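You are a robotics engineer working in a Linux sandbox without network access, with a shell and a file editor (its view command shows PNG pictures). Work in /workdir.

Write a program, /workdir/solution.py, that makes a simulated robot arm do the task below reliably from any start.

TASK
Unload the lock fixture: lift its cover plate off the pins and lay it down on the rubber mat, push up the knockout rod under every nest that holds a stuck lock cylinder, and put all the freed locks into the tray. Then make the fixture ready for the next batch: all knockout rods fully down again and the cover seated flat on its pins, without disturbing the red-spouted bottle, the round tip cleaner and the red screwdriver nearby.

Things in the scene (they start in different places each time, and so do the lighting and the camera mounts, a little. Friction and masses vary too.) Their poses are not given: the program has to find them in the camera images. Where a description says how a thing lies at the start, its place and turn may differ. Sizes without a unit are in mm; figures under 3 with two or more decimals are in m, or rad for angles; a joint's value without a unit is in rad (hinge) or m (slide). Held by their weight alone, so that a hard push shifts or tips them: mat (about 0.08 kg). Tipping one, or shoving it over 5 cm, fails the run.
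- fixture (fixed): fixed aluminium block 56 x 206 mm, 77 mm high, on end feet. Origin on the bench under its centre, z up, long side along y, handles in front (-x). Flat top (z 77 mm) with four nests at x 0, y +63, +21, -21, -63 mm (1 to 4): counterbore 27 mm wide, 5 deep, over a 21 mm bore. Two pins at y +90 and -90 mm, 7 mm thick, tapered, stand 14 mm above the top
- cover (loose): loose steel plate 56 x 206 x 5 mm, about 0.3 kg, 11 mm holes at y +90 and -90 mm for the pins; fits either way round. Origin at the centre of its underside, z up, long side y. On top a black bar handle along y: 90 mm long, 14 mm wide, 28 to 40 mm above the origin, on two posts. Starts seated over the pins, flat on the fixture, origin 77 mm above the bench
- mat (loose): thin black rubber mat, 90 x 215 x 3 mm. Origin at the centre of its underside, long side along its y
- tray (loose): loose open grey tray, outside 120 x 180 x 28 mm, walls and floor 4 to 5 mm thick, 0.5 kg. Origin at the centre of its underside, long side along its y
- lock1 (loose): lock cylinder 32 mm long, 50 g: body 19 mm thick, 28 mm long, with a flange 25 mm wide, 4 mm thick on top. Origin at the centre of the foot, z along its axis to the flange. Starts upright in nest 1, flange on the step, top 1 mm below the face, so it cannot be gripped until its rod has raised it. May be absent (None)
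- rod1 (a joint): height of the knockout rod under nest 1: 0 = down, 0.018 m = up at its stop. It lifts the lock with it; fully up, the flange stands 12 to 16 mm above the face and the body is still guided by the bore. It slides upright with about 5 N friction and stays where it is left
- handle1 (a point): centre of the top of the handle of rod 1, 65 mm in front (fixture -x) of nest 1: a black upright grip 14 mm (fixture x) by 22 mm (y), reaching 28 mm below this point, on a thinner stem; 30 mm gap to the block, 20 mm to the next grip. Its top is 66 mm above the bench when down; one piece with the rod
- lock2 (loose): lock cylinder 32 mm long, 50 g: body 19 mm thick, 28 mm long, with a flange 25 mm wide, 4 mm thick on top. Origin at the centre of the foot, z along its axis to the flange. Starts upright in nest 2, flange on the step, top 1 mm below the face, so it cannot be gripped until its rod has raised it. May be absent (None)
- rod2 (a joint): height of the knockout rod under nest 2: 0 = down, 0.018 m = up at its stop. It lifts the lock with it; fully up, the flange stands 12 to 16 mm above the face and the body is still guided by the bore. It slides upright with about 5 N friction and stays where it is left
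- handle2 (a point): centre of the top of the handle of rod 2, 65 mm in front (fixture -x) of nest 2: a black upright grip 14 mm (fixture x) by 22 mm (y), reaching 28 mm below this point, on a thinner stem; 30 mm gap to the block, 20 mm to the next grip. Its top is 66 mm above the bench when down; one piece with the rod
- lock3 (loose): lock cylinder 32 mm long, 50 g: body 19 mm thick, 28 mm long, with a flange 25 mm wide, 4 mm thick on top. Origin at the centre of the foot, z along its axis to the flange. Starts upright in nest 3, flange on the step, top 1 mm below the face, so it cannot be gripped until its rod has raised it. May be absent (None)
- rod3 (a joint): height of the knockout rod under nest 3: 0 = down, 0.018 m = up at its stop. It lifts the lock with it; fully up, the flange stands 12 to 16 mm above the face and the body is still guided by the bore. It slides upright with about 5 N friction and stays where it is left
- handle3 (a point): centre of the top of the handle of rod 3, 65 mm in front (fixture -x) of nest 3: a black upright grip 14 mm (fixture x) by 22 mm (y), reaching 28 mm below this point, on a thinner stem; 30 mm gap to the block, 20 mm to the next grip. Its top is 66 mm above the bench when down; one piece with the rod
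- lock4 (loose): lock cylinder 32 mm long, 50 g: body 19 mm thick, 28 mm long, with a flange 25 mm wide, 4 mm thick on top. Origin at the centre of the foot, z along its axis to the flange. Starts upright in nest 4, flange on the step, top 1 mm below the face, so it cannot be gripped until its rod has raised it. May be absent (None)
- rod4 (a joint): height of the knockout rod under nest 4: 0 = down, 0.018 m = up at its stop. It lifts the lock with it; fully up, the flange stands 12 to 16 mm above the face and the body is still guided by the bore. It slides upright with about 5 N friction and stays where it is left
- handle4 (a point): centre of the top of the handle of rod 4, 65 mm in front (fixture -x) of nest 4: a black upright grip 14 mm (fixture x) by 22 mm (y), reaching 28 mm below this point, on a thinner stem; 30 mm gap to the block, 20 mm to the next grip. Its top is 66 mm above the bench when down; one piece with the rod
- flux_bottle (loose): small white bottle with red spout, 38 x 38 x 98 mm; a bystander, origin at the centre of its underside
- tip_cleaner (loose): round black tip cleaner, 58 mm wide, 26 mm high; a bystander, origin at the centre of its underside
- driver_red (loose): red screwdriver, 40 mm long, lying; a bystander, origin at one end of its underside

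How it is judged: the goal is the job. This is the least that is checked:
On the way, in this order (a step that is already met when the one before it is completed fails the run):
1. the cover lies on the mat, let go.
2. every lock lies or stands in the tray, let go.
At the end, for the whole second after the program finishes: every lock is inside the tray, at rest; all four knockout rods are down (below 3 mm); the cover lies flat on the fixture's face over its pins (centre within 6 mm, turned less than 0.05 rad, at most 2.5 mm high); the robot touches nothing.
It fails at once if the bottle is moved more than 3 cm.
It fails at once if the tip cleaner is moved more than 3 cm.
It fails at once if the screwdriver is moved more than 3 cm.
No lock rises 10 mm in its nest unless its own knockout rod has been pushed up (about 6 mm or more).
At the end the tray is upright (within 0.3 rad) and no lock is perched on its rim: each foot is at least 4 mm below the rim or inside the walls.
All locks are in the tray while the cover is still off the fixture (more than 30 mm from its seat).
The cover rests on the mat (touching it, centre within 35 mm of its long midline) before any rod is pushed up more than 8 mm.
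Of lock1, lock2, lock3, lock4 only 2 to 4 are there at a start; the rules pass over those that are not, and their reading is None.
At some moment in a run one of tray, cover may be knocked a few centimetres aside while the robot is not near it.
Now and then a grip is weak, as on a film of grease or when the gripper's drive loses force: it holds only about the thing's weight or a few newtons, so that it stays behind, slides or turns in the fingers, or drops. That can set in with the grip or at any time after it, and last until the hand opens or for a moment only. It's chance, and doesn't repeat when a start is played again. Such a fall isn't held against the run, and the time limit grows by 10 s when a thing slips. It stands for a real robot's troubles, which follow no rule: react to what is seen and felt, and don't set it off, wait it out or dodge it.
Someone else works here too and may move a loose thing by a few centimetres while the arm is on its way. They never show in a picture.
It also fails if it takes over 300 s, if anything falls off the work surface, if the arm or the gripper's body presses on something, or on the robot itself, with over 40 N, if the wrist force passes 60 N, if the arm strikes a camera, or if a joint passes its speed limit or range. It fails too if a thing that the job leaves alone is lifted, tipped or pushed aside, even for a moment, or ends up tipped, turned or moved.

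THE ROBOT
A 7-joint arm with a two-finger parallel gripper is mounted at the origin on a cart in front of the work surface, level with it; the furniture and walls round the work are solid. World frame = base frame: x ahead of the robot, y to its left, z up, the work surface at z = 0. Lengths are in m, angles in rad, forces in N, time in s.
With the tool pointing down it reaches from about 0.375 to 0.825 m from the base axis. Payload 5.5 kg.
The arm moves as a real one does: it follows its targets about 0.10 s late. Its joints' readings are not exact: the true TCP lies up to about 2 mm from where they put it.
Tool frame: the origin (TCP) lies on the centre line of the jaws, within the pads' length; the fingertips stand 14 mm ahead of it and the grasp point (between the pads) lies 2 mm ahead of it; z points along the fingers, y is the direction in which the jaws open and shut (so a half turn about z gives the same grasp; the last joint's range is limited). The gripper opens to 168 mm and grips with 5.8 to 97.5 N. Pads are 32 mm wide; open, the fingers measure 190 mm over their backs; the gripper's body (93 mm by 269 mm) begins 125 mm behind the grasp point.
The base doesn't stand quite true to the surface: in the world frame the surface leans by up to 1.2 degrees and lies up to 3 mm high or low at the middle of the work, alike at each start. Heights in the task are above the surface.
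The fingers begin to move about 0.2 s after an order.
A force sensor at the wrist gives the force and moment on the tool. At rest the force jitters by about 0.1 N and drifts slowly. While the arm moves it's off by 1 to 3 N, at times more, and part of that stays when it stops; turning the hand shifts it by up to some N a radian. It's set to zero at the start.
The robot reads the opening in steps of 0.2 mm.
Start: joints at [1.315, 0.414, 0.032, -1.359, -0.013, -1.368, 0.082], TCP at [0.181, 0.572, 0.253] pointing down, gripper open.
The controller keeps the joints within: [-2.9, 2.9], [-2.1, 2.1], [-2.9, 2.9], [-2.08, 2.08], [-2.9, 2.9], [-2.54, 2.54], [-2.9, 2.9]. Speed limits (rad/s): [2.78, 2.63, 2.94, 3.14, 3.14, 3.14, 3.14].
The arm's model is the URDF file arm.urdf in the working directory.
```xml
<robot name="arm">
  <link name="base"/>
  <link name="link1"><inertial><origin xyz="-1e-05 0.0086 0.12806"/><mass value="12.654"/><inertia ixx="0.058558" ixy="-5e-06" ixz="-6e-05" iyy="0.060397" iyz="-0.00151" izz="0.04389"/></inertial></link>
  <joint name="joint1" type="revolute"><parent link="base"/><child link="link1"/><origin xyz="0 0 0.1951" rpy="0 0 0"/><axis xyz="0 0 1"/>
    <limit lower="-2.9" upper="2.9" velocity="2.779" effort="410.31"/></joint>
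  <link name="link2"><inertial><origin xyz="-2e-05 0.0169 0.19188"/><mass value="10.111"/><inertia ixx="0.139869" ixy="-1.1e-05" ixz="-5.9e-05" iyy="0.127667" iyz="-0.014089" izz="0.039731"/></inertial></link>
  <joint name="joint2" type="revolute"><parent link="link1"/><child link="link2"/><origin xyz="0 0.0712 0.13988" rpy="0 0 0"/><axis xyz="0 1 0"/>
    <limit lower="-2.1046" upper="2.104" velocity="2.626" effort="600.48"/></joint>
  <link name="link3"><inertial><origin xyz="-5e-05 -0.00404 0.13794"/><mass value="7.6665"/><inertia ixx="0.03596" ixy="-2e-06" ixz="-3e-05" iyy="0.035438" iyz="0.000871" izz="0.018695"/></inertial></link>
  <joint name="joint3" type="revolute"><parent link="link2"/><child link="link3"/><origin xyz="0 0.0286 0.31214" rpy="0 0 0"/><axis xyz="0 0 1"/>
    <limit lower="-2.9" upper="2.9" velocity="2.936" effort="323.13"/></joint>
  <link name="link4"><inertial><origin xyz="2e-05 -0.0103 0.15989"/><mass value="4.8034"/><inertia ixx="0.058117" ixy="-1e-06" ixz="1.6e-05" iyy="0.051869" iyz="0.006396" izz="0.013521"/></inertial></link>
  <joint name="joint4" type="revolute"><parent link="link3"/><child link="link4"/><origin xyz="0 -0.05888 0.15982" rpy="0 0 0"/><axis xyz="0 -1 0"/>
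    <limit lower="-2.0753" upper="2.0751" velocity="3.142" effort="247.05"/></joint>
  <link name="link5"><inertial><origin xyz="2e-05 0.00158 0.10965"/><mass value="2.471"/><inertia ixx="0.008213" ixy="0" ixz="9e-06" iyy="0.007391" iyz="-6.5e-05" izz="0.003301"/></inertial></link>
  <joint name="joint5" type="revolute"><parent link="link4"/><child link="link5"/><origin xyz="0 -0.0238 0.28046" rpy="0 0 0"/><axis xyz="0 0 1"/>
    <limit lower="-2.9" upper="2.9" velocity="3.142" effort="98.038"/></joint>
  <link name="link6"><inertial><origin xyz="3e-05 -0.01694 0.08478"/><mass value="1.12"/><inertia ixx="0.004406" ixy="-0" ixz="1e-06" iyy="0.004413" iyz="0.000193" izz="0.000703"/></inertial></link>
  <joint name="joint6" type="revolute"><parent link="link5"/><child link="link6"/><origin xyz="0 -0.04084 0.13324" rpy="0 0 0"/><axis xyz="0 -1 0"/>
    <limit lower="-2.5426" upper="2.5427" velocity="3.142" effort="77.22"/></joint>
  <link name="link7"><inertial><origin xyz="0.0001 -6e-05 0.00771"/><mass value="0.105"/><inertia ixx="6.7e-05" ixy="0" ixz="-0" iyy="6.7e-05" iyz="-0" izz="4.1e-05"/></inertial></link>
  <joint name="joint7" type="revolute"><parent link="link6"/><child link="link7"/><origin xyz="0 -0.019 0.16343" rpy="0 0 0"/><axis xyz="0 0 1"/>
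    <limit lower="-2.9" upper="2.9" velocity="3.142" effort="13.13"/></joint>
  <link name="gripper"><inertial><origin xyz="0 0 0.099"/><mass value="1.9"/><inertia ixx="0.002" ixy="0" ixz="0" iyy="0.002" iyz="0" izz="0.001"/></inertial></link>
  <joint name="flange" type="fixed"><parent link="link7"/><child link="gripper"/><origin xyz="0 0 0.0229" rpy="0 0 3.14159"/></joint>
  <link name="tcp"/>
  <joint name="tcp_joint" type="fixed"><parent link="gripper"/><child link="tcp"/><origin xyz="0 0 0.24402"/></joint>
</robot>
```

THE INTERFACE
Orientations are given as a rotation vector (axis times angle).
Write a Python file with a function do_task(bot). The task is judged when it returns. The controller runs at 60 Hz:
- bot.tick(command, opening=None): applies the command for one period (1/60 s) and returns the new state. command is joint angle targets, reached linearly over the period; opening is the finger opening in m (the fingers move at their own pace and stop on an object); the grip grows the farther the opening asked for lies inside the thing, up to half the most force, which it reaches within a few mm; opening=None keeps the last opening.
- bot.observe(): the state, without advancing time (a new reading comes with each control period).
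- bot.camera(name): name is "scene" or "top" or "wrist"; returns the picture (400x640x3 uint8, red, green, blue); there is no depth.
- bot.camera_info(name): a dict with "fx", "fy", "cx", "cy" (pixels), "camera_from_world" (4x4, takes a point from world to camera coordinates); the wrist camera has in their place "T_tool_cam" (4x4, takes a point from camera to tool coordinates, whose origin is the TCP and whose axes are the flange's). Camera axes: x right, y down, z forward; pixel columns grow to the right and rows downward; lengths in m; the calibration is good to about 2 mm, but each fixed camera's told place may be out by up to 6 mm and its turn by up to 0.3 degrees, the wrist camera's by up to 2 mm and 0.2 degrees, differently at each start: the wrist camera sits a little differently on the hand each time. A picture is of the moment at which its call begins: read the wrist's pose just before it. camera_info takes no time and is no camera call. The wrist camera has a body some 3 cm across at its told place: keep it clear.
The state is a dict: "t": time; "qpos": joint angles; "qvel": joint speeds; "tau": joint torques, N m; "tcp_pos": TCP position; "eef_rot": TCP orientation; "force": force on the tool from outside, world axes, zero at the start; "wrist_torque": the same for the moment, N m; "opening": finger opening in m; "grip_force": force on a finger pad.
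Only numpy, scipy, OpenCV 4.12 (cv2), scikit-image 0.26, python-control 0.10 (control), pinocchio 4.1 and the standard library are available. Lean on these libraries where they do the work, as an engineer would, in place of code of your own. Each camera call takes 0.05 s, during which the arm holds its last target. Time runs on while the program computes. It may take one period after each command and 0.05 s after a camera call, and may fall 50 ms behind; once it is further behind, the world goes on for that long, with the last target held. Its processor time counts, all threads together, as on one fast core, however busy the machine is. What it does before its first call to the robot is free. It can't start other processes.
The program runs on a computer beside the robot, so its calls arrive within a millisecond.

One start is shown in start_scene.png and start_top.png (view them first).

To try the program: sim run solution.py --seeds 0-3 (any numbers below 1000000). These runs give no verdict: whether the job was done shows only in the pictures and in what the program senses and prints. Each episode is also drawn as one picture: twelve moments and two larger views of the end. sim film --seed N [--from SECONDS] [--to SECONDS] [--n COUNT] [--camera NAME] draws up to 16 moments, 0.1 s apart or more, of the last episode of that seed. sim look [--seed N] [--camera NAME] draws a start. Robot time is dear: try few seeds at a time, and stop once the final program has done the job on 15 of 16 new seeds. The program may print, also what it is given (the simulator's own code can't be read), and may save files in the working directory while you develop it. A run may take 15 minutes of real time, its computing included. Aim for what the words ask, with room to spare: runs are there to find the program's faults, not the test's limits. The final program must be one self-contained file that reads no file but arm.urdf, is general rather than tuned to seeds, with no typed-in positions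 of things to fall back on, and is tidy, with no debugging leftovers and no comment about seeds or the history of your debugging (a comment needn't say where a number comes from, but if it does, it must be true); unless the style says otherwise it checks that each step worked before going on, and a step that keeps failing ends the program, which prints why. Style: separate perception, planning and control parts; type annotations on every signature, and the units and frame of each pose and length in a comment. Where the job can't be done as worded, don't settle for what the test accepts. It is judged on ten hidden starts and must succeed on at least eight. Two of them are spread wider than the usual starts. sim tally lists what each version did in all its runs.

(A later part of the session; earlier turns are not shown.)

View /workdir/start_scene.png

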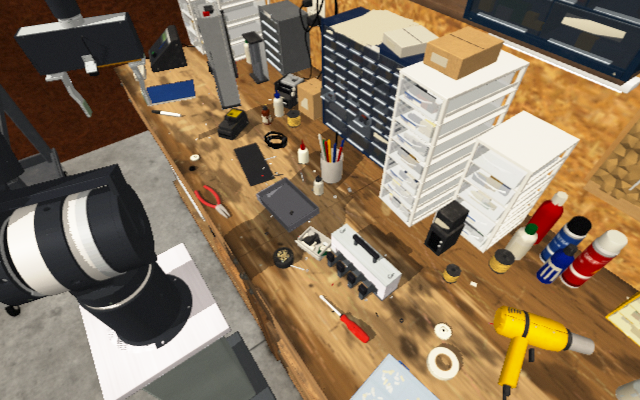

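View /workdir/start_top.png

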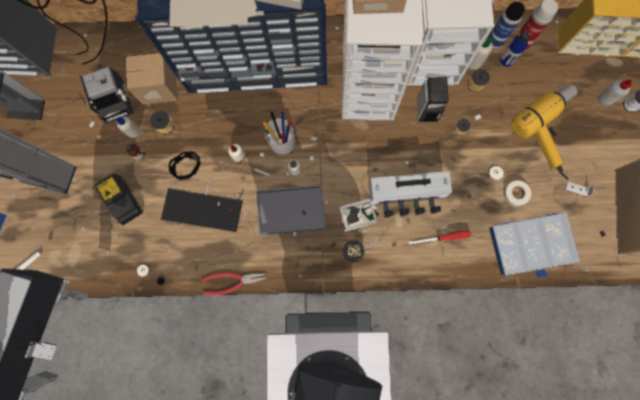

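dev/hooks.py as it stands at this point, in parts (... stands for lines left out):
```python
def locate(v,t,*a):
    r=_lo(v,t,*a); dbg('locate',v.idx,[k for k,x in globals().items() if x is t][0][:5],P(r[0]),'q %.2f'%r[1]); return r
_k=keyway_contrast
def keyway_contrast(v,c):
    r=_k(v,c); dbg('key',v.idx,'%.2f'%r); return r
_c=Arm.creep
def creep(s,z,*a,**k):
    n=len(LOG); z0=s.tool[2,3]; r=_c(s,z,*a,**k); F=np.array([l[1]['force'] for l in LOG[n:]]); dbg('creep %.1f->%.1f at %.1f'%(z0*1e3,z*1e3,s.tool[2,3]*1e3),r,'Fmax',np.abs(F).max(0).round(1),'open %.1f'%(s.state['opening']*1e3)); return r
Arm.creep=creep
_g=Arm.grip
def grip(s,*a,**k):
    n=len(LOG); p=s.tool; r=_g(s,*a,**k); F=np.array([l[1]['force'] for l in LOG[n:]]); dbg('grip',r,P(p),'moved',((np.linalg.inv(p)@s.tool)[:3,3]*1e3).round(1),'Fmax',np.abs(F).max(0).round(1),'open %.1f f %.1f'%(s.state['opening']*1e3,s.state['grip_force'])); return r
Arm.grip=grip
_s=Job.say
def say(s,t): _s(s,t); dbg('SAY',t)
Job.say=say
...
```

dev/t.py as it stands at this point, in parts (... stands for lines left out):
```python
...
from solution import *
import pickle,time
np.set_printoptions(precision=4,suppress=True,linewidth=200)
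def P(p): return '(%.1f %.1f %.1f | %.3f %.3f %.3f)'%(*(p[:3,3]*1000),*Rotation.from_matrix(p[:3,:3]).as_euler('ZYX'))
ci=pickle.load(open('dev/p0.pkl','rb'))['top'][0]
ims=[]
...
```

```bash
cd /workdir; python - <<'E'
s=open('solution.py').read()
def rep(a,b):
    global s
    assert s.count(a)==1,(s.count(a),a); s=s.replace(a,b)
def between(a,b,new):
    global s
    assert s.count(a)==1,(s.count(a),a); i=s.index(a); j=s.index(b,i); s=s[:i]+new+s[j:]

rep('''"dim": ramp(self.grey / lit_wood, 1.1, 0.35)}''','''"dim": ramp(self.grey / lit_wood, 1.1, 0.35),
                        "clutter": np.maximum(thing, ramp(warmth, 0.28, 0.34))}''')
between('def keyway_contrast','class Bench','''def find_tilted_cover(views: Sequence[View], near: Pose) -> Fit:
    """Fit the cover, lying anyhow with its handle up, to two wrist pictures from different places."""
    rays, yaws = [], []
    for view in views:
        levels = (locate(view, COVER_TEMPLATE, at_height(near, z), (0.14, 0.14), np.pi / 2) for z in (0.01, 0.06))
        pose = max(levels, key=lambda found: found[1])[0]
        ray = apply(pose, (0.0, 0.0, 0.015)) - view.camera[:3, 3]
        rays.append(ray / np.linalg.norm(ray))
        yaws.append(yaw_of(pose))
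    ranges = np.linalg.lstsq(np.column_stack([rays[0], -rays[1]]), views[1].camera[:3, 3] - views[0].camera[:3, 3])[0]
    middle = views[0].camera[:3, 3] + ranges[0] * rays[0]
    level = pose_at((middle[0], middle[1], np.clip(middle[2] - 0.015, 0.0, FACE_Z + PIN_HEIGHT)), yaws[0])
    spread, best = (0.01, 0.01, 0.015, 0.15, 0.15, 0.06), None
    for pitch, roll in itertools.product((0.0, 0.2, -0.2, 0.4, -0.4), (0.0, 0.4, -0.4)):
        start = nudged(level, np.array([0, 0, 0, pitch, roll, 0]))
        fit = fit_pose(views, cover_outlines, start, spread, windows=(14, 9, 5, 2.5))
        if best is None or fit.support > best.support:
            best = fit
        if best.support > 0.85:
            break
    return best


def keyway_contrast(view: View, centre: Array, radius: float) -> float:
    """Contrast (up to 1) of the best short dark slot within `radius` m of a world point (m)."""
    angles = np.arange(0.0, np.pi, np.pi / 16)
    along = np.stack([np.cos(angles), np.sin(angles), 0 * angles], axis=-1)[:, None]
    across = np.cross(along, (0.0, 0.0, 1.0))
    slot = along * np.linspace(-0.0025, 0.0025, 5)[:, None]
    around = np.linspace(0.0, 2 * np.pi, 24, endpoint=False)[:, None]
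    ring = along * 0.0075 * np.cos(around) + across * 0.004 * np.sin(around)
    centres = ground_grid(centre, (radius, radius), 0.0005, centre[2]).reshape(-1, 1, 1, 3)
    inside, outside = (sample(view.grey, view.project(centres + points)) + 1.0 for points in (slot, ring))
    return float((1 - np.percentile(inside, 75, axis=-1) / outside.min(axis=-1)).max())


def shows_keyway(views: Sequence[View], centre: Array, radius: float = 0.0015) -> bool:
    """Whether most of the pictures show a lock's keyway within `radius` m of a world point (m)."""
    return bool(np.median([keyway_contrast(view, centre, radius) for view in views]) > 0.15)


def new_metal(before: View, after: View) -> Array:
    """Where (0 or 1) metal has appeared between two pictures taken from the same place."""
    kernel = np.ones((3, 3), np.uint8)

    def change(old: Array, new: Array) -> Array:
        return np.maximum(new - cv2.dilate(old, kernel), cv2.erode(old, kernel) - new)

    tints = [cv2.blur(view.rgb[..., 0] - view.rgb[..., 2], (3, 3)) for view in (before, after)]
    changed = (change(before.grey, after.grey) > 14) | (change(*tints) > 5)
    found = (changed & (after.classes["metal"] * after.visible > 0.4)).astype(np.uint8)
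    found = cv2.morphologyEx(cv2.morphologyEx(found, cv2.MORPH_OPEN, kernel), cv2.MORPH_CLOSE, kernel, iterations=2)
    return found.astype(np.float32)


def resting_locks() -> list[Pose]:
    """Poses of a lock on a level surface under the origin: upright, upside down, and lying."""
    slope = np.arctan2(FLANGE_RADIUS - BODY_RADIUS, LOCK_LENGTH - FLANGE_THICKNESS)
    lying = nudged(pose_at((-LOCK_LENGTH / 2, 0.0, BODY_RADIUS)), np.array([0, 0, 0, 0, np.pi / 2 - slope, 0]))
    upside_down = nudged(pose_at((0.0, 0.0, LOCK_LENGTH)), np.array([0, 0, 0, 0, np.pi, 0]))
    return [np.eye(4), upside_down] + [pose_at((0, 0, 0), yaw) @ lying for yaw in np.radians(np.arange(0, 360, 15))]


def disc(radius: float, heights: Vector) -> Array:
    """Points (m) on circles of `radius` m round the z axis, at the given heights (m)."""
    angles = np.linspace(0.0, 2 * np.pi, 16, endpoint=False)
    return np.array([(radius * np.cos(a), radius * np.sin(a), z) for a in angles for z in heights])


def fit_lock(views: Sequence[View], evidence: Sequence[Array], foot: Array) -> tuple[Pose, float]:
    """The resting lock near a surface point `foot` (m, world) whose silhouette best covers `evidence`.

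    Also returns the agreement, up to 1.
    """
    places = ground_grid(foot, (0.018, 0.018), 0.0015, foot[2]).reshape(-1, 3)
    parts = disc(BODY_RADIUS, (0.0, LOCK_LENGTH)), disc(FLANGE_RADIUS, (LOCK_LENGTH - FLANGE_THICKNESS, LOCK_LENGTH))
    best = (np.eye(4), -1.0)
    for rest in resting_locks():
        scores = []
        for view, found in zip(views, evidence):
            inside = np.any([view.stencil(apply(pose_at(foot) @ rest, part)) for part in parts], axis=0)
            if inside.sum() < 50 or view.visible[inside].mean() < 0.6:
                continue
            rim = (cv2.dilate(inside.astype(np.uint8), np.ones((7, 7), np.uint8)) > 0) & ~inside
            moves = view.project(places + (0, 0, 0.012)) - view.project(foot + (0, 0, 0.012))
            means = [sample(found, np.argwhere(part)[::2, ::-1] + moves[:, None]).mean(axis=1) for part in (inside, rim)]
            scores.append(means[0] - means[1])
        if scores:
            score = (np.mean(scores, axis=0) + np.max(scores, axis=0)) / 2
            if score.max() > best[1]:
                best = (pose_at(places[score.argmax()]) @ rest, float(score.max()))
    return best


def find_new_locks(before: Sequence[View], after: Sequence[View],
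                   surfaces: Sequence[tuple[Pose, Box]], bench: Bench) -> list[Pose]:
    """Poses of locks that have appeared between pairs of pictures, the likeliest first.

    A lock rests on the first of `surfaces` (pose, box in that frame) under it, or on the bench.
    """
    evidence = [new_metal(old, new) for old, new in zip(before, after)]
    feet: list[Array] = []
    for view, found in zip(after, evidence):
        _, _, stats, centroids = cv2.connectedComponentsWithStats(found.astype(np.uint8))
        for centroid in centroids[(stats[:, cv2.CC_STAT_AREA] > 70) & (stats[:, cv2.CC_STAT_AREA] < 2500)]:
            foot = bench.rest(pose_at(view.on_plane(centroid, 0.014)))[:3, 3]
            for pose, box in surfaces:
                top = apply(pose, (0.0, 0.0, box.high[2]))[2]
                point = view.on_plane(centroid, top + 0.014) - (0.0, 0.0, 0.014)
                if box.distance(apply(np.linalg.inv(pose), point)) < 0.004:
                    foot = point
                    break
            if all(np.linalg.norm(foot - other) > 0.012 for other in feet):
                feet.append(foot)
    fits = sorted((fit_lock(after, evidence, foot) for foot in feet[:10]), key=lambda fit: -fit[1])
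    return [pose for pose, agreement in fits if agreement > 0.35]


def lock_centre(lock: Pose) -> Array:
    """Middle (m) of a lock, in the frame its pose is given in."""
    return apply(lock, (0.0, 0.0, LOCK_LENGTH / 2))


def lock_bottom(lock: Pose) -> float:
    """Height (m) of a lock's lowest point, in the frame its pose is given in."""
    outline = np.vstack([disc(BODY_RADIUS, (0.0,)), disc(FLANGE_RADIUS, (LOCK_LENGTH - FLANGE_THICKNESS, LOCK_LENGTH))])
    return float(apply(lock, outline)[:, 2].min())


''')

between('    def lock_release','''# ------------------------------------------------------------------------------------------------
# Control''','''    def loose_grasp(self, lock: Pose, solids: Sequence[tuple[Pose, Box]],
                    clutter: Callable[[Array], float]) -> tuple[Pose, float]:
        """Tool pose on a lock that lies or stands free, and the width (m) between the pads there.

        The fingers keep off `solids` (pose, box in that frame), and as far as possible off what
        `clutter` reports (0 to 1) at world points (m).
        """
        centre, floor, axis = lock_centre(lock), lock_bottom(lock), lock[:3, 2]
        if abs(axis[2]) > 0.7:
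            width, tips = (2 * FLANGE_RADIUS, 0.016) if axis[2] > 0 else (2 * BODY_RADIUS, 0.010)
            ways = [(yaw, width, centre) for yaw in np.radians(np.arange(-90, 90, 15))]
        else:
            heading, tips = np.arctan2(axis[1], axis[0]), 0.003
            ways = [(heading + np.pi / 2, LOCK_LENGTH, centre), (heading, 2 * FLANGE_RADIUS, centre + 0.008 * axis)]
        options = []
        for (yaw, width, point), lean, play, slide in itertools.product(
                ways, (0.0, -0.2, 0.2), (0.020, 0.011), (0.0, 0.007, -0.007)):
            yaw = (yaw + np.pi / 2) % np.pi - np.pi / 2
            z = floor + tips + TIP_Z * np.cos(lean) + PAD_HALF_WIDTH * abs(np.sin(lean))
            tool = hand_pose((point[0] + slide * np.cos(yaw), point[1] + slide * np.sin(yaw), z), yaw, lean)
            fingers = apply(tool, np.vstack([box.lattice() for box in finger_boxes(width + play, width + play)]))
            room = min(box.distance(apply(np.linalg.inv(pose), fingers)).min() for pose, box in solids)
            cost = (3 * clutter(fingers[fingers[:, 2] < z - 0.008]) + 300 * max(0.0, 0.003 - room) + abs(lean)
                    + 0.1 * abs(yaw) + 20 * (abs(slide) - play) + 30 * self.intrusion(tool))
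            if room > 0.0005:
                options.append((cost, tool, width, width + play))
        for _, tool, width, opening in sorted(options, key=lambda option: option[0]):
            if self.intrusion(tool) < WALL_MARGIN and self.reachable(tool):
                return tool, width, opening
        raise Failure("a lock has fallen where the fingers cannot get at it")

    def lock_release(self, tray: Pose, taken: Sequence[Array], in_hand: Pose) -> tuple[Pose, Array]:
        """Tool pose that sets a lock (`in_hand`: its pose in the tool frame) on the tray's floor.

        Also returns the spot (m, tray frame), chosen away from the walls and the `taken` ones.
        """
        spots = [np.array([x, y, TRAY_WALL]) for x, y in ((0, 0.048), (0, -0.048), (0.021, 0), (-0.021, 0))]
        spot = max(spots, key=lambda s: min([np.linalg.norm(s - t) for t in taken], default=0.0))
        upright = np.clip(np.arctan2(in_hand[0, 2], -in_hand[2, 2]), 0.0, 0.3) if in_hand[2, 2] < -0.7 else 0.0
        options = []
        for lean in upright - np.arange(0.0, 0.61, 0.1):
            tool = hand_pose((0.0, 0.0, 0.0), 0.0, lean)
            base = np.append(lock_centre(tool @ in_hand)[:2], lock_bottom(tool @ in_hand))
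            options.append(shifted(tool, *(apply(tray, spot) - base)))
        return self.first_reachable(options, "the tray"), spot


''')
rep('''clutter: Callable[[Array], float]) -> tuple[Pose, float]:
        """Tool pose on a lock that lies or stands free, and the width (m) between the pads there.''','''clutter: Callable[[Array], float]) -> tuple[Pose, float, float]:
        """Tool pose on a lock that lies or stands free, its width there and the opening to use (m).''')
rep('''    def top(self) -> Box:''','''    def lattice(self) -> Array:
        """Nx3 points (m, owner's frame) that fill the box."""
        return np.array(list(itertools.product(*np.linspace(self.low, self.high, 6).T)))

    def top(self) -> Box:''')
rep('''TOUCH = 3.5  # N that count as a contact''','''BRISK = 0.014  # m/s where a contact is unlikely
TOUCH = 3.5  # N that count as a contact
COLLISION = 40.0  # N that end the program when met in what should be free space''')
rep('''            self.tick()
            if self.state["opening"] < self.least_opening:
                self.brake(path[i:])''','''            self.tick()
            if np.linalg.norm(self.state["force"]) > COLLISION:
                self.brake(path[i::-1])
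                raise Failure("the hand has run into something")
            if self.state["opening"] < self.least_opening:
                self.brake(path[i:])''')
between('    def creep(','    @staticmethod','''    def creep(self, *legs: tuple[float, float], limit: float = TOUCH, zero: Array | None = None) -> bool:
        """Move straight up or down, yielding sideways; True if stopped by a contact.

        Each leg is a world height (m) and the speed (m/s) up to there. A contact is a force of
        `limit` N against the motion, counted from the reading `zero` (N, world).
        """
        zero = self.force() if zero is None else zero
        tool = self.target
        sign, heights = np.sign(legs[-1][0] - tool[2, 3]), [tool[2, 3]]
        for to_z, speed in legs:
            heights.extend(np.arange(heights[-1], to_z, sign * speed / 60))
        for z in heights + [legs[-1][0]] * 12:
            force = np.array(self.state["force"]) - zero
            if -sign * force[2] > limit:
                self.aim(at_height(tool, self.tool[2, 3] - sign * 0.001))
                self.force()
                return True
            tool = self.give_way(at_height(tool, z), force)
            self.aim(tool)
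            self.check_hold()
        return False

''')
rep('''    def look(self) -> View:''','''    def let_go(self, opening: float) -> None:
        """Open the fingers to `opening` (m) and take them straight up to travel height."""
        self.set_fingers(opening)
        self.move(shifted(self.target, z=0.015), 0.05)
        self.rise()

    def look(self) -> View:''')

between('class Job:','def do_task','''class Job:
    """The steps of the job, each checked, and what is known about the things on the bench."""

    def __init__(self, bot: Any) -> None:
        self.planner = Planner()
        self.arm = Arm(bot, self.planner)
        self.bench = Bench()
        self.fixture = self.cover = self.mat = self.tray = np.eye(4)  # world poses, set by survey()
        self.loaded: list[int] = []  # nests whose lock is still to be fetched
        self.raised: list[int] = []  # nests whose rod is up
        self.taken: list[Array] = []  # spots that hold a lock; m, tray frame
        self.lookouts: dict[str, tuple[Pose, View]] = {}  # tool pose and picture, to find a fallen lock

    def say(self, text: str) -> None:
        print(f"{self.arm.state['t']:6.1f} s  {text}")

    def run(self) -> None:
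        self.survey()
        self.cover_to_mat()
        self.watch("tray", self.planner.viewpoint(self.tray, 0.04))
        between = pose_at((self.tray[:3, 3] + 2 * self.fixture[:3, 3]) / 3)
        self.watch("way", self.planner.viewpoint(between, 0.12))
        self.inspect_fixture()
        while self.loaded:
            self.unload(self.loaded.pop(0))
        for nest in sorted(self.raised, reverse=True):
            self.lower_rod(nest)
        self.find_cover()
        self.move_cover("seated on its pins", self.is_seated, self.seat_cover, self.seat)
        self.say("done")

    # Finding things

    def survey(self) -> None:
        """Find the fixture, the mat, the tray and the furniture from above, then the cover from near."""
        view = self.arm.look_from("top")
        workspace, half = pose_at((0.55, 0.0, 0.0)), (0.24, 0.56)  # what the arm reaches; m, world
        found = []
        for name, template, turn, boxes in (("fixture", CLOSED_FIXTURE_TEMPLATE, np.pi, [BLOCK]),
                                            ("mat", MAT_TEMPLATE, np.pi / 2, [MAT]),
                                            ("tray", TRAY_TEMPLATE, np.pi / 2, [])):
            pose, quality = locate(view, template, workspace, half, turn)
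            if quality < 0.25:
                raise Failure(f"the {name} is not to be seen")
            view.hide(pose, boxes)
            found.append(pose)
        self.fixture, self.mat, self.tray = found
        self.planner.wall_x = self.fixture[0, 3] + room_behind(view, self.fixture)
        self.cover = self.seat()
        self.find_cover()
        self.fixture = self.cover @ pose_at((0.0, 0.0, -FACE_Z))
        self.bench.points["fixture"] = self.fixture[:3, 3]

    def seat(self) -> Pose:
        """Pose of the cover when it is seated."""
        return self.fixture @ pose_at((0.0, 0.0, FACE_Z))

    def refind(self, view: View, template: Template, last: Pose) -> Pose | None:
        """Pose of a thing on the bench that may have been moved a little from `last`."""
        pose, quality = locate(view, template, self.bench.rest(last), (0.072, 0.072), 0.48)
        return pose if quality > 0.45 else None

    def find_cover(self) -> None:
        """Find the cover near its last known place; a second picture helps if it is not lying flat."""
        arm, planner = self.arm, self.planner
        arm.rise()
        arm.set_fingers(WIDE_OPEN, wait=False)
        arm.travel(planner.viewpoint(self.cover, 0.05, np.clip(yaw_of(self.cover), -0.6, 0.6)))
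        view = arm.look()
        pose, _ = locate(view, COVER_TEMPLATE, self.cover, (0.072, 0.072), 0.48)
        fit = fit_pose([view], cover_outlines, pose, ROUGH)
        if fit.support < 0.8 or tilt_of(fit.pose) > 0.05:
            arm.set_fingers(LOCK_OPENING, wait=False)
            views = []
            for side in (0.06, -0.06):
                arm.travel(shifted(planner.viewpoint(shifted(self.cover, y=side), 0.08), z=0.03))
                views.append(arm.look())
            fit = find_tilted_cover(views, self.cover)
        if fit.support < 0.5:
            raise Failure("the cover is not to be seen with its handle up")
        self.cover = facing_out(fit.pose)

    def watch(self, name: str, tool: Pose) -> View:
        """Take a picture from a tool pose and keep both as a lookout."""
        self.arm.set_fingers(LOCK_OPENING, wait=False)
        self.arm.travel(tool)
        self.arm.set_fingers(LOCK_OPENING)
        self.lookouts[name] = (tool, self.arm.look())
        return self.lookouts[name][1]

    def inspect_fixture(self) -> None:
        """Measure the open fixture and the wrist camera's place, and see which nests hold a lock.

        Pictures at three turns of the hand give the camera's place across the hand, and a touch on
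        the face its place along it.
        """
        arm = self.arm
        views = [self.watch(name, self.fixture @ hand_pose((-0.075, 0.0, TRAVEL_Z), turn))
                 for name, turn in (("left", 0.8), ("right", -0.8), ("front", 0.0))]
        fit = fit_pose(views, fixture_outlines, self.fixture, ROUGH, mount_spread=0.002)
        if fit.support < 0.55:
            raise Failure("the open fixture is not to be seen")
        arm.mount[:3, 3] += fit.mount_shift
        for view in views:
            view.camera = view.tool @ arm.mount
        self.loaded = [nest for nest, y in enumerate(NEST_Y)
                       if shows_keyway(views, apply(fit.pose, (0.0, y, FACE_Z - 0.001)))]
        self.say(f"locks in nests {[nest + 1 for nest in self.loaded]}")

        touch = self.planner.face_touch(fit.pose)
        arm.set_fingers(0.0, wait=False)
        arm.travel(shifted(touch, z=0.006))
        if not arm.creep((touch[2, 3] - 0.007, CREEP)):
            raise Failure("the fixture's face is not where it was seen")
        error = arm.tool[2, 3] - touch[2, 3]
        arm.mount[2, 3] -= error
        self.fixture = shifted(fit.pose, z=error)
        self.bench.points = {"fixture": self.fixture[:3, 3], "mat": self.bench.points["mat"] + (0.0, 0.0, error)}

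    def fixture_from_here(self) -> Pose:
        """The fixture's pose as seen from the present posture, whose joint errors then cancel."""
        fit = fit_pose([self.arm.look()], fixture_outlines, self.fixture, IN_PLANE, windows=(4, 2.5))
        return fit.pose if fit.support > 0.6 and gap(fit.pose, self.fixture) < 0.003 else self.fixture

    # The cover

    def cover_to_mat(self) -> None:
        self.move_cover("on the mat", self.lies_on_mat, self.lay_on_mat, lambda: self.bench.rest(self.mat))
        self.bench.points["mat"] = self.cover[:3, 3] - (0.0, 0.0, MAT.high[2])

    def move_cover(self, state: str, arrived: Callable[[], bool], put_down: Callable[[Pose], None],
                   goal: Callable[[], Pose]) -> None:
        """Pick the cover up wherever it is and put it down, until it is seen to have `arrived`."""
        for tries in itertools.count():
            if arrived():
                self.say(f"the cover is {state}")
                return
            if tries == TRIES:
                raise Failure(f"the cover is not {state} after {TRIES} tries")
            try:
                in_hand = self.pick_cover(facing_out(goal()))
                if in_hand is not None:
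                    put_down(in_hand)
            except Dropped:
                self.say("the cover has slipped out of the fingers")
                if gap(self.arm.tool, self.cover) > 0.02:
                    self.cover = self.bench.rest(facing_out(pose_at(self.arm.tool[:3, 3], yaw_of(self.arm.tool))))
                self.arm.let_go(COVER_OPENING)
            self.find_cover()

    def pick_cover(self, goal: Pose) -> Pose | None:
        """Lift the cover to travel height; returns its pose in the tool frame, or None if not held well."""
        arm = self.arm
        tool = self.cover @ self.planner.cover_grasp(self.cover, goal)
        arm.set_fingers(COVER_OPENING, wait=False)
        arm.travel(nudged(tool, np.array([0, 0, -0.034, 0, 0, 0])), max(arm.target[2, 3] - 0.003, tool[2, 3] + 0.036))
        arm.set_fingers(COVER_OPENING)
        seen, _ = locate(arm.look(), COVER_TEMPLATE, self.cover, (0.06, 0.06), 0.4)
        if gap(seen, self.cover) > 0.007 + 0.03 * tilt_of(self.cover):
            self.say("the cover has been moved")
            return None
        arm.move(nudged(tool, np.array([0, 0, -0.010, 0, 0, 0])), 0.04)
        arm.creep((arm.target[2, 3] - 0.010, CREEP))
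        if not arm.grip(BAR_LENGTH):
            raise Dropped
        tool = arm.tool
        expected = np.linalg.inv(tool) @ self.cover
        arm.creep((tool[2, 3] + PIN_HEIGHT + 0.004, 0.02), limit=20.0)
        arm.rise(max(TRAVEL_Z, tool[2, 3] + 0.04))
        in_hand = self.cover_in_hand(arm.look(), expected)
        slide = np.linalg.inv(expected) @ in_hand
        if slide[2, 3] > -0.008 and abs(slide[2, 1]) < 0.08:
            return in_hand
        self.say("the cover has slid in the fingers; setting it back")
        arm.move(shifted(tool, z=0.042), 0.15)
        arm.creep((tool[2, 3] - 0.003, CREEP), limit=7.0)
        arm.let_go(COVER_OPENING)
        return None

    def cover_in_hand(self, view: View, last: Pose) -> Pose:
        """The held cover's pose in the tool frame, which it may have slid away from (`last`)."""
        starts = (shifted(view.tool @ last, z=-slide) for slide in (0.0, 0.015))
        fit = max((fit_pose([view], cover_outlines, start, HELD, windows=(5, 2.5, 2.5)) for start in starts),
                  key=lambda f: f.support)
        self.arm.check_hold()
        return np.linalg.inv(view.tool) @ fit.pose if fit.support > 0.45 else last

    def lay_on_mat(self, in_hand: Pose) -> None:
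        """Carry the cover (`in_hand`: its pose in the tool frame) to the mat and let it go there."""
        arm = self.arm

        def release() -> Pose:
            return self.planner.cover_release(shifted(facing_out(self.bench.rest(self.mat)), z=MAT.high[2]), in_hand)

        def mat_shift() -> float:
            nonlocal in_hand
            view = arm.look()
            in_hand = self.cover_in_hand(view, in_hand)
            view.hide(view.tool @ in_hand, [PLATE], 0.003)
            before, found = self.mat, self.refind(view, MAT_TEMPLATE, self.mat)
            self.mat = before if found is None else found
            return np.inf if found is None else gap(before, found)

        for _ in range(TRIES):
            over = at_height(release(), TRAVEL_Z)
            arm.travel(self.planner.first_reachable([shifted(over, x=-back) for back in (0.04, 0.02, 0.0)], "the mat"))
            if mat_shift() < np.inf:
                arm.travel(shifted(release(), z=0.05))
                if mat_shift() < 0.008:
                    break
        else:
            raise Failure("the mat is not to be seen")
        tool = release()
        arm.move(shifted(tool, z=0.034), 0.15)
        arm.creep((tool[2, 3] + 0.014, BRISK), (tool[2, 3] - 0.02, CREEP))
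        self.cover = facing_out(arm.tool @ in_hand)
        arm.let_go(COVER_OPENING)

    def lies_on_mat(self) -> bool:
        if self.cover[2, 3] > self.bench.height(self.cover[:3, 3]) + 0.016 or tilt_of(self.cover) > 0.07:
            return False
        view = self.arm.look()
        view.hide(self.cover, [PLATE, BAR])
        mat = self.refind(view, MAT_TEMPLATE, self.mat)
        if mat is None:
            return False
        self.mat = mat
        x, y = (np.linalg.inv(mat) @ self.cover)[:2, 3]
        return abs(x) < 0.018 and abs(y) < 0.04

    def cover_seems_moved(self) -> bool:
        """Whether the scene camera fails to show the cover where it was laid."""
        pose, quality = locate(self.arm.look_from("scene"), COVER_TEMPLATE, self.cover, (0.072, 0.072), 0.48)
        return quality < 0.3 or gap(pose, self.cover) > 0.018

    def seat_cover(self, in_hand: Pose) -> None:
        """Carry the cover (`in_hand`: its pose in the tool frame) over the pins and let it down."""
        arm = self.arm
        for dx, dy in ((0, 0), (0, 0), (0.0025, 0), (-0.0025, 0), (0, 0.0025), (0, -0.0025)):
            over = at_height(self.planner.cover_release(self.seat(), in_hand), TRAVEL_Z)
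            arm.travel(shifted(over, x=-0.085))
            in_hand = self.cover_in_hand(arm.look(), in_hand)
            tool = self.planner.cover_release(shifted(self.seat(), dx, dy), in_hand)
            arm.travel(shifted(tool, z=PIN_HEIGHT + 0.008))
            arm.creep((tool[2, 3] - 0.006, CREEP), limit=7.0)
            if arm.tool[2, 3] < tool[2, 3] + 0.004:
                break
            self.say("the cover has stopped short of its seat")
        self.cover = facing_out(arm.tool @ in_hand)
        arm.let_go(COVER_OPENING)

    def is_seated(self) -> bool:
        offset = np.linalg.inv(self.seat()) @ self.cover
        return (np.linalg.norm(offset[:2, 3]) < 0.004 and abs(offset[2, 3]) < 0.003
                and abs(yaw_of(offset)) < 0.035 and abs(offset[2, 1]) < 0.03)

    # The rods

    def grip_rod(self, nest: int) -> tuple[Pose, Array, bool]:
        """Take a rod's grip by its sides, with the fingers in the gaps to its neighbours.

        Returns the tool pose for a lowered rod, the force reading (N) before any touch, and success.
        """
        arm = self.arm
        grasp = hand_pose((GRIP_X, NEST_Y[nest], GRIP_TOP - 0.006), 0.0)  # fixture frame
        arm.rise(self.fixture[2, 3] + FACE_Z + 0.05)
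        arm.set_fingers(ROD_OPENING, wait=False)
        arm.travel(shifted(self.fixture @ grasp, z=0.045), arm.target[2, 3] - 0.003)
        arm.set_fingers(ROD_OPENING)
        tool = self.fixture_from_here() @ grasp
        arm.move(shifted(tool, z=0.024), 0.06)
        zero = arm.force()
        blocked = arm.creep((tool[2, 3] + 0.017, CREEP), (tool[2, 3], 0.03), zero=zero)
        return tool, zero, not blocked and arm.grip(GRIP_WIDTH)

    def raise_rod(self, nest: int) -> None:
        """Pull a rod up until its stop is felt; before the first, make sure the cover is still on the mat."""
        arm, doubts, free_stroke = self.arm, 0 if self.raised else 2, ROD_STROKE - 0.005
        for _ in range(TRIES):
            tool, zero, held = self.grip_rod(nest)
            knocked, at_stop = doubts > 0 and self.cover_seems_moved(), False
            if held and not knocked:
                with contextlib.suppress(Dropped):
                    at_stop = arm.creep((tool[2, 3] + free_stroke, 0.02), (tool[2, 3] + ROD_STROKE + 0.014, CREEP),
                                        limit=14.0, zero=zero)
                doubts, free_stroke = 0, 0.0
            arm.set_fingers(ROD_OPENING)
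            arm.move(shifted(tool, z=0.05), 0.08)
            if at_stop:
                self.raised.append(nest)
                return
            if knocked:
                self.say("the cover may have been knocked off the mat")
                doubts -= 1
                self.find_cover()
                self.cover_to_mat()
            else:
                self.say(f"rod {nest + 1} has not reached its stop")
        raise Failure(f"rod {nest + 1} does not come up")

    def lower_rod(self, nest: int) -> None:
        """Press a rod's grip down with the closed fingers until it is felt to be at the bottom."""
        arm = self.arm
        down = self.fixture @ hand_pose((GRIP_X, NEST_Y[nest], GRIP_TOP + TIP_Z), 0.0)
        z = down[2, 3]
        arm.set_fingers(0.0, wait=False)
        for limit in (13.0, 18.0, 24.0):
            arm.travel(shifted(down, z=ROD_STROKE + 0.005), z + ROD_STROKE + 0.007 if gap(arm.target, down) < 0.14 else TRAVEL_Z)
            arm.set_fingers(0.0)
            stopped = arm.creep((z + 0.005, BRISK), (z - 0.010, CREEP), limit=limit)
            if stopped and abs(arm.tool[2, 3] - z) < 0.002:
                self.say(f"rod {nest + 1} is down")
                return
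        raise Failure(f"rod {nest + 1} does not go down")

    # The locks

    def unload(self, nest: int) -> None:
        """Free the lock in a nest and bring it to the tray, following it up if it is lost on the way."""
        arm, name = self.arm, f"lock {nest + 1}"
        place: int | Pose | None = nest  # a nest, a world pose, or None for the tray
        for attempt in range(TRIES):
            try:
                if isinstance(place, int):
                    if place not in self.raised:
                        self.raise_rod(place)
                    in_hand = self.pick_from_nest(place, careful=attempt > 0)
                else:
                    in_hand = self.pick_loose(place)
                self.put_in_tray(in_hand)
                place = None
            except Dropped:
                self.say(f"{name} is not in the fingers")
                lost_at = arm.tool
                arm.let_go(LOCK_OPENING)
                place = self.find_lock(lost_at)
            if place is None:
                self.watch("tray", self.planner.viewpoint(self.tray, 0.04))
                self.say(f"{name} is in the tray")
                return
        raise Failure(f"{name} is not in the tray after {TRIES} tries")

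    def find_lock(self, lost_at: Pose) -> int | Pose | None:
        """Where a lock lost at a tool pose is: a nest, a world pose, or None for the tray."""
        arm, now = self.arm, {}
        names = sorted(self.lookouts, key=lambda name: gap(self.lookouts[name][0], lost_at))
        for name in names:
            arm.travel(self.lookouts[name][0])
            now[name] = arm.look()
            if {"left", "right", "front"} <= now.keys() and name in ("left", "right", "front"):
                nest = self.nest_with_stray([now["left"], now["right"], now["front"]])
                if nest is not None:
                    return nest
        found = self.refind(now["tray"], TRAY_TEMPLATE, self.tray)
        self.tray = self.tray if found is None else found
        for view in now.values():
            for y in NEST_Y:
                view.visible[view.stencil(apply(self.fixture, disc(0.015, (FACE_Z,)) + (0.0, y, 0.0)))] = 0.0
        floor = slab(0.120, 0.180, 0.0, TRAY_WALL)
        locks = find_new_locks([self.lookouts[name][1] for name in names], list(now.values()),
                               [(self.fixture, BLOCK), (self.tray, floor), (self.cover, PLATE), (self.mat, MAT)], self.bench)
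        self.latest = list(now.values())
        to_tray = np.linalg.inv(self.tray)
        for lock in locks:
            if TRAY.distance(apply(to_tray, lock_centre(lock))) > 0.0:
                return lock
        if not locks:
            raise Failure("a fallen lock is not to be seen")
        self.taken.append(apply(to_tray, lock_centre(locks[0])))
        return None

    def nest_with_stray(self, views: Sequence[View]) -> int | None:
        """A nest that should be empty by now but shows a lock, if there is one."""
        for nest, y in enumerate(NEST_Y):
            tops = [*RAISED_TOP, LOCK_LENGTH - 0.004] if nest in self.raised else [-0.001, LOCK_LENGTH - 0.004]
            if nest not in self.loaded and any(shows_keyway(views, apply(self.fixture, (0.0, y, FACE_Z + top)), 0.004)
                                               for top in tops):
                return nest
        return None

    def pick_from_nest(self, nest: int, careful: bool) -> Pose:
        """Lift a raised lock to travel height; returns its pose in the tool frame.

        `careful` allows for a lock that stands higher than it should.
        """
        arm = self.arm
        grasp = self.planner.nest_grasp(self.fixture, nest)
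        arm.set_fingers(LOCK_OPENING, wait=False)
        hover = shifted(self.fixture @ grasp, z=0.034)
        arm.travel(hover, max(hover[2, 3], arm.target[2, 3] - 0.003))
        fixture = self.fixture_from_here()
        tool = fixture @ grasp
        arm.move(shifted(tool, z=0.033 if careful else 0.017), 0.06)
        arm.creep((tool[2, 3] + 0.008, CREEP), (tool[2, 3] + 0.003, BRISK), (tool[2, 3], CREEP))
        if not arm.grip(2 * FLANGE_RADIUS):
            raise Dropped
        lock = fixture @ pose_at((0.0, NEST_Y[nest], FACE_Z + np.mean(RAISED_TOP) - LOCK_LENGTH))
        in_hand = np.linalg.inv(arm.tool) @ lock
        arm.creep((tool[2, 3] + 0.022, 0.025), limit=15.0)
        arm.rise()
        return in_hand

    def pick_loose(self, lock: Pose) -> Pose:
        """Lift a fallen lock to travel height; returns its pose in the tool frame."""
        arm = self.arm
        view = min(self.latest, key=lambda v: gap(v.camera, lock) + 1 - sample(v.visible, v.project(lock[None, :3, 3]))[0])
        clutter = view.classes["clutter"].copy()
        for pose, points in ((lock, disc(FLANGE_RADIUS + 0.002, (-0.002, LOCK_LENGTH + 0.002))), (self.mat, MAT.corners()),
                             (self.fixture, BLOCK.top().corners())):
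            clutter[view.stencil(apply(pose, points))] = 0.0
        solids = [(self.fixture, box) for box in (BLOCK, *PINS, *RODS)] + [(self.tray, TRAY), (self.cover, BAR)]
        tool, width, opening = self.planner.loose_grasp(lock, solids, lambda p: float(sample(clutter, view.project(p)).mean()))
        arm.set_fingers(opening, wait=False)
        arm.travel(shifted(tool, z=0.040))
        if arm.creep((tool[2, 3] + 0.033, BRISK), (tool[2, 3], CREEP)):
            arm.move(shifted(arm.target, z=0.001))
        if not arm.grip(width, slack=0.009):
            raise Dropped
        in_hand = np.linalg.inv(arm.tool) @ lock
        arm.creep((tool[2, 3] + 0.015, 0.025), limit=15.0)
        arm.rise()
        return in_hand

    def put_in_tray(self, in_hand: Pose) -> None:
        """Carry a lock (`in_hand`: its pose in the tool frame) to the tray and let it go on its floor."""
        arm = self.arm
        for height in (0.11, 0.04) * TRIES:
            tool, spot = self.planner.lock_release(self.bench.rest(self.tray), self.taken, in_hand)
            arm.travel(shifted(tool, z=height), tool[2, 3] + 0.11)
            before, found = self.tray, self.refind(arm.look(), TRAY_TEMPLATE, self.tray)
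            if found is not None:
                self.tray = found
                if height < 0.1 and gap(before, found) < 0.008:
                    break
        else:
            raise Failure("the tray is not to be seen")
        tool, spot = self.planner.lock_release(self.tray, self.taken, in_hand)
        arm.move(shifted(tool, z=0.034), 0.1)
        arm.creep((tool[2, 3] + 0.004, BRISK), (tool[2, 3] - 0.014, CREEP), limit=2.5)
        arm.let_go(arm.state["opening"] + 0.008)
        self.taken.append(spot)


''')
rep('import itertools\n','import contextlib\nimport itertools\n')
rep('''COVER_OPENING = 0.116  # m''','''ROD_OPENING = 0.031  # m; puts each finger in the middle of the gap between two grips
COVER_OPENING = 0.116  # m''')
rep('''ROD_STROKE = 0.018
''','''ROD_STROKE = 0.018
RODS = tuple(Box((GRIP_X - 0.007, y - 0.011, 0.0), (GRIP_X + 0.007, y + 0.011, GRIP_TOP + ROD_STROKE)) for y in NEST_Y)
PINS = tuple(slab(2 * PIN_RADIUS, 2 * PIN_RADIUS, FACE_Z, FACE_Z + PIN_HEIGHT, 0.0, y) for y in PIN_Y)
''')
rep('''    def nest_grasp(''','''    def face_touch(self, fixture: Pose) -> Pose:
        """Tool pose at which the closed fingers just touch the middle of the fixture's face."""
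        tools = [fixture @ hand_pose((0.0, 0.0, FACE_Z + tip_depth(lean)), 0.0, lean) for lean in (0.0, 0.1, 0.2, 0.3)]
        return self.first_reachable(sorted(tools, key=self.intrusion), "the fixture")

    def nest_grasp(''')
rep('''def farthest_x(''','''def tip_depth(lean: float) -> float:
    """How far (m) the fingers reach below the TCP when the hand leans by `lean` (rad)."""
    return float(TIP_Z * np.cos(lean) + PAD_HALF_WIDTH * abs(np.sin(lean)))


def farthest_x(''')
rep('z = FACE_Z + 0.0025 + TIP_Z * np.cos(lean) + PAD_HALF_WIDTH * np.sin(lean)','z = FACE_Z + 0.0025 + tip_depth(lean)')
rep('z = floor + tips + TIP_Z * np.cos(lean) + PAD_HALF_WIDTH * abs(np.sin(lean))','z = floor + tips + tip_depth(lean)')
rep('''to find a fallen lock
''','''to find a fallen lock
        self.latest: list[View] = []  # the pictures of the last search for one
''')
open('solution.py','w').write(s)
h=open('dev/hooks.py').read()
h=h.replace('''def keyway_contrast(v,c):
    r=_k(v,c)''','''def keyway_contrast(v,c,rad):
    r=_k(v,c,rad)''').replace('''def creep(s,z,*a,**k):
    n=len(LOG); z0=s.tool[2,3]; r=_c(s,z,*a,**k);''','''def creep(s,*a,**k):
    z=a[-1][0]; n=len(LOG); z0=s.tool[2,3]; r=_c(s,*a,**k);''').replace('_s=Job.say','''_fl=fit_lock
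def fit_lock(v,e,f):
    r=_fl(v,e,f); dbg('fit_lock',[x.idx for x in v],f*1000,P(r[0]),'axis',r[0][:3,2].round(2),'%.2f'%r[1]); return r
_s=Job.say''')
open('dev/hooks.py','w').write(h)
E
cat > dev/lib.py <<'E'
import sys;sys.path.insert(0,'/workdir')
from solution import *
import pickle,time,glob
np.set_printoptions(precision=4,suppress=True,linewidth=200)
def P(p): return '(%.1f %.1f %.1f | %.3f %.3f %.3f)'%(*(p[:3,3]*1000),*Rotation.from_matrix(p[:3,:3]).as_euler('ZYX'))
def load(t): return pickle.load(open(glob.glob(f'/workdir/dev/logs/{t}*.pkl')[0],'rb'))
def V(s):
    if s[3] is None: return View(s[-1],s[2],np.linalg.inv(s[2]['camera_from_world']))
    v=View(s[-1],s[2],s[3]@s[4]['mount']);v.hide_hand(s[3],s[4]['opening']);return v
E
cat > dev/t.py <<'E'
from lib import *
for t,F,idx in (('2203854',pose_at((.5443,-.2534,.002),-.034),(7,8,9,10,14,18)),('2204445',pose_at((.6223,-.194,.003),-.258),(7,8,9,10,16,20,24))):
    sh=load(t)[0]
    for i in idx:
        v=V(sh[i]); f=fit_pose([v],fixture_outlines,F,ROUGH).pose
        print(i,[round(keyway_contrast(v,apply(f,(0,y,.076)),.0015),2) for y in NEST_Y],[round(max(keyway_contrast(v,apply(f,(0,y,.077+z)),.004) for z in (.012,.016,.028)),2) for y in NEST_Y])
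E
python dev/t.py
```

```text
7 [0.63, 0.48, 0.71, -0.03] [0.62, 0.49, 0.68, 0.01]
8 [0.45, 0.49, 0.08, -1.49] [0.43, 0.49, 0.13, 0.24]
9 [0.44, 0.6, 0.17, 0.11] [0.44, 0.58, 0.22, 0.16]
10 [0.52, 0.61, 0.56, -0.01] [0.52, 0.64, 0.57, 0.17]
14 [-0.19, 0.65, 0.62, -0.23] [-0.01, 0.63, 0.56, 0.07]
18 [0.0, -0.19, 0.58, 0.01] [0.01, -0.01, 0.63, 0.16]
7 [0.48, 0.4, 0.46, 0.36] [0.49, 0.38, 0.49, 0.27]
8 [0.34, 0.61, 0.46, 0.71] [0.01, 0.6, 0.47, 0.72]
9 [0.41, 0.31, 0.49, 0.48] [0.44, 0.32, 0.49, 0.49]
10 [0.52, 0.35, 0.59, 0.55] [0.54, 0.36, 0.24, 0.12]
16 [-1.44, 0.42, 0.45, 0.38] [0.0, 0.4, 0.44, 0.34]
20 [0.02, -1.5, 0.53, 0.44] [0.09, -0.0, 0.52, 0.41]
24 [0.02, -0.0, -1.41, 0.59] [0.14, 0.08, -0.0, 0.54]
```

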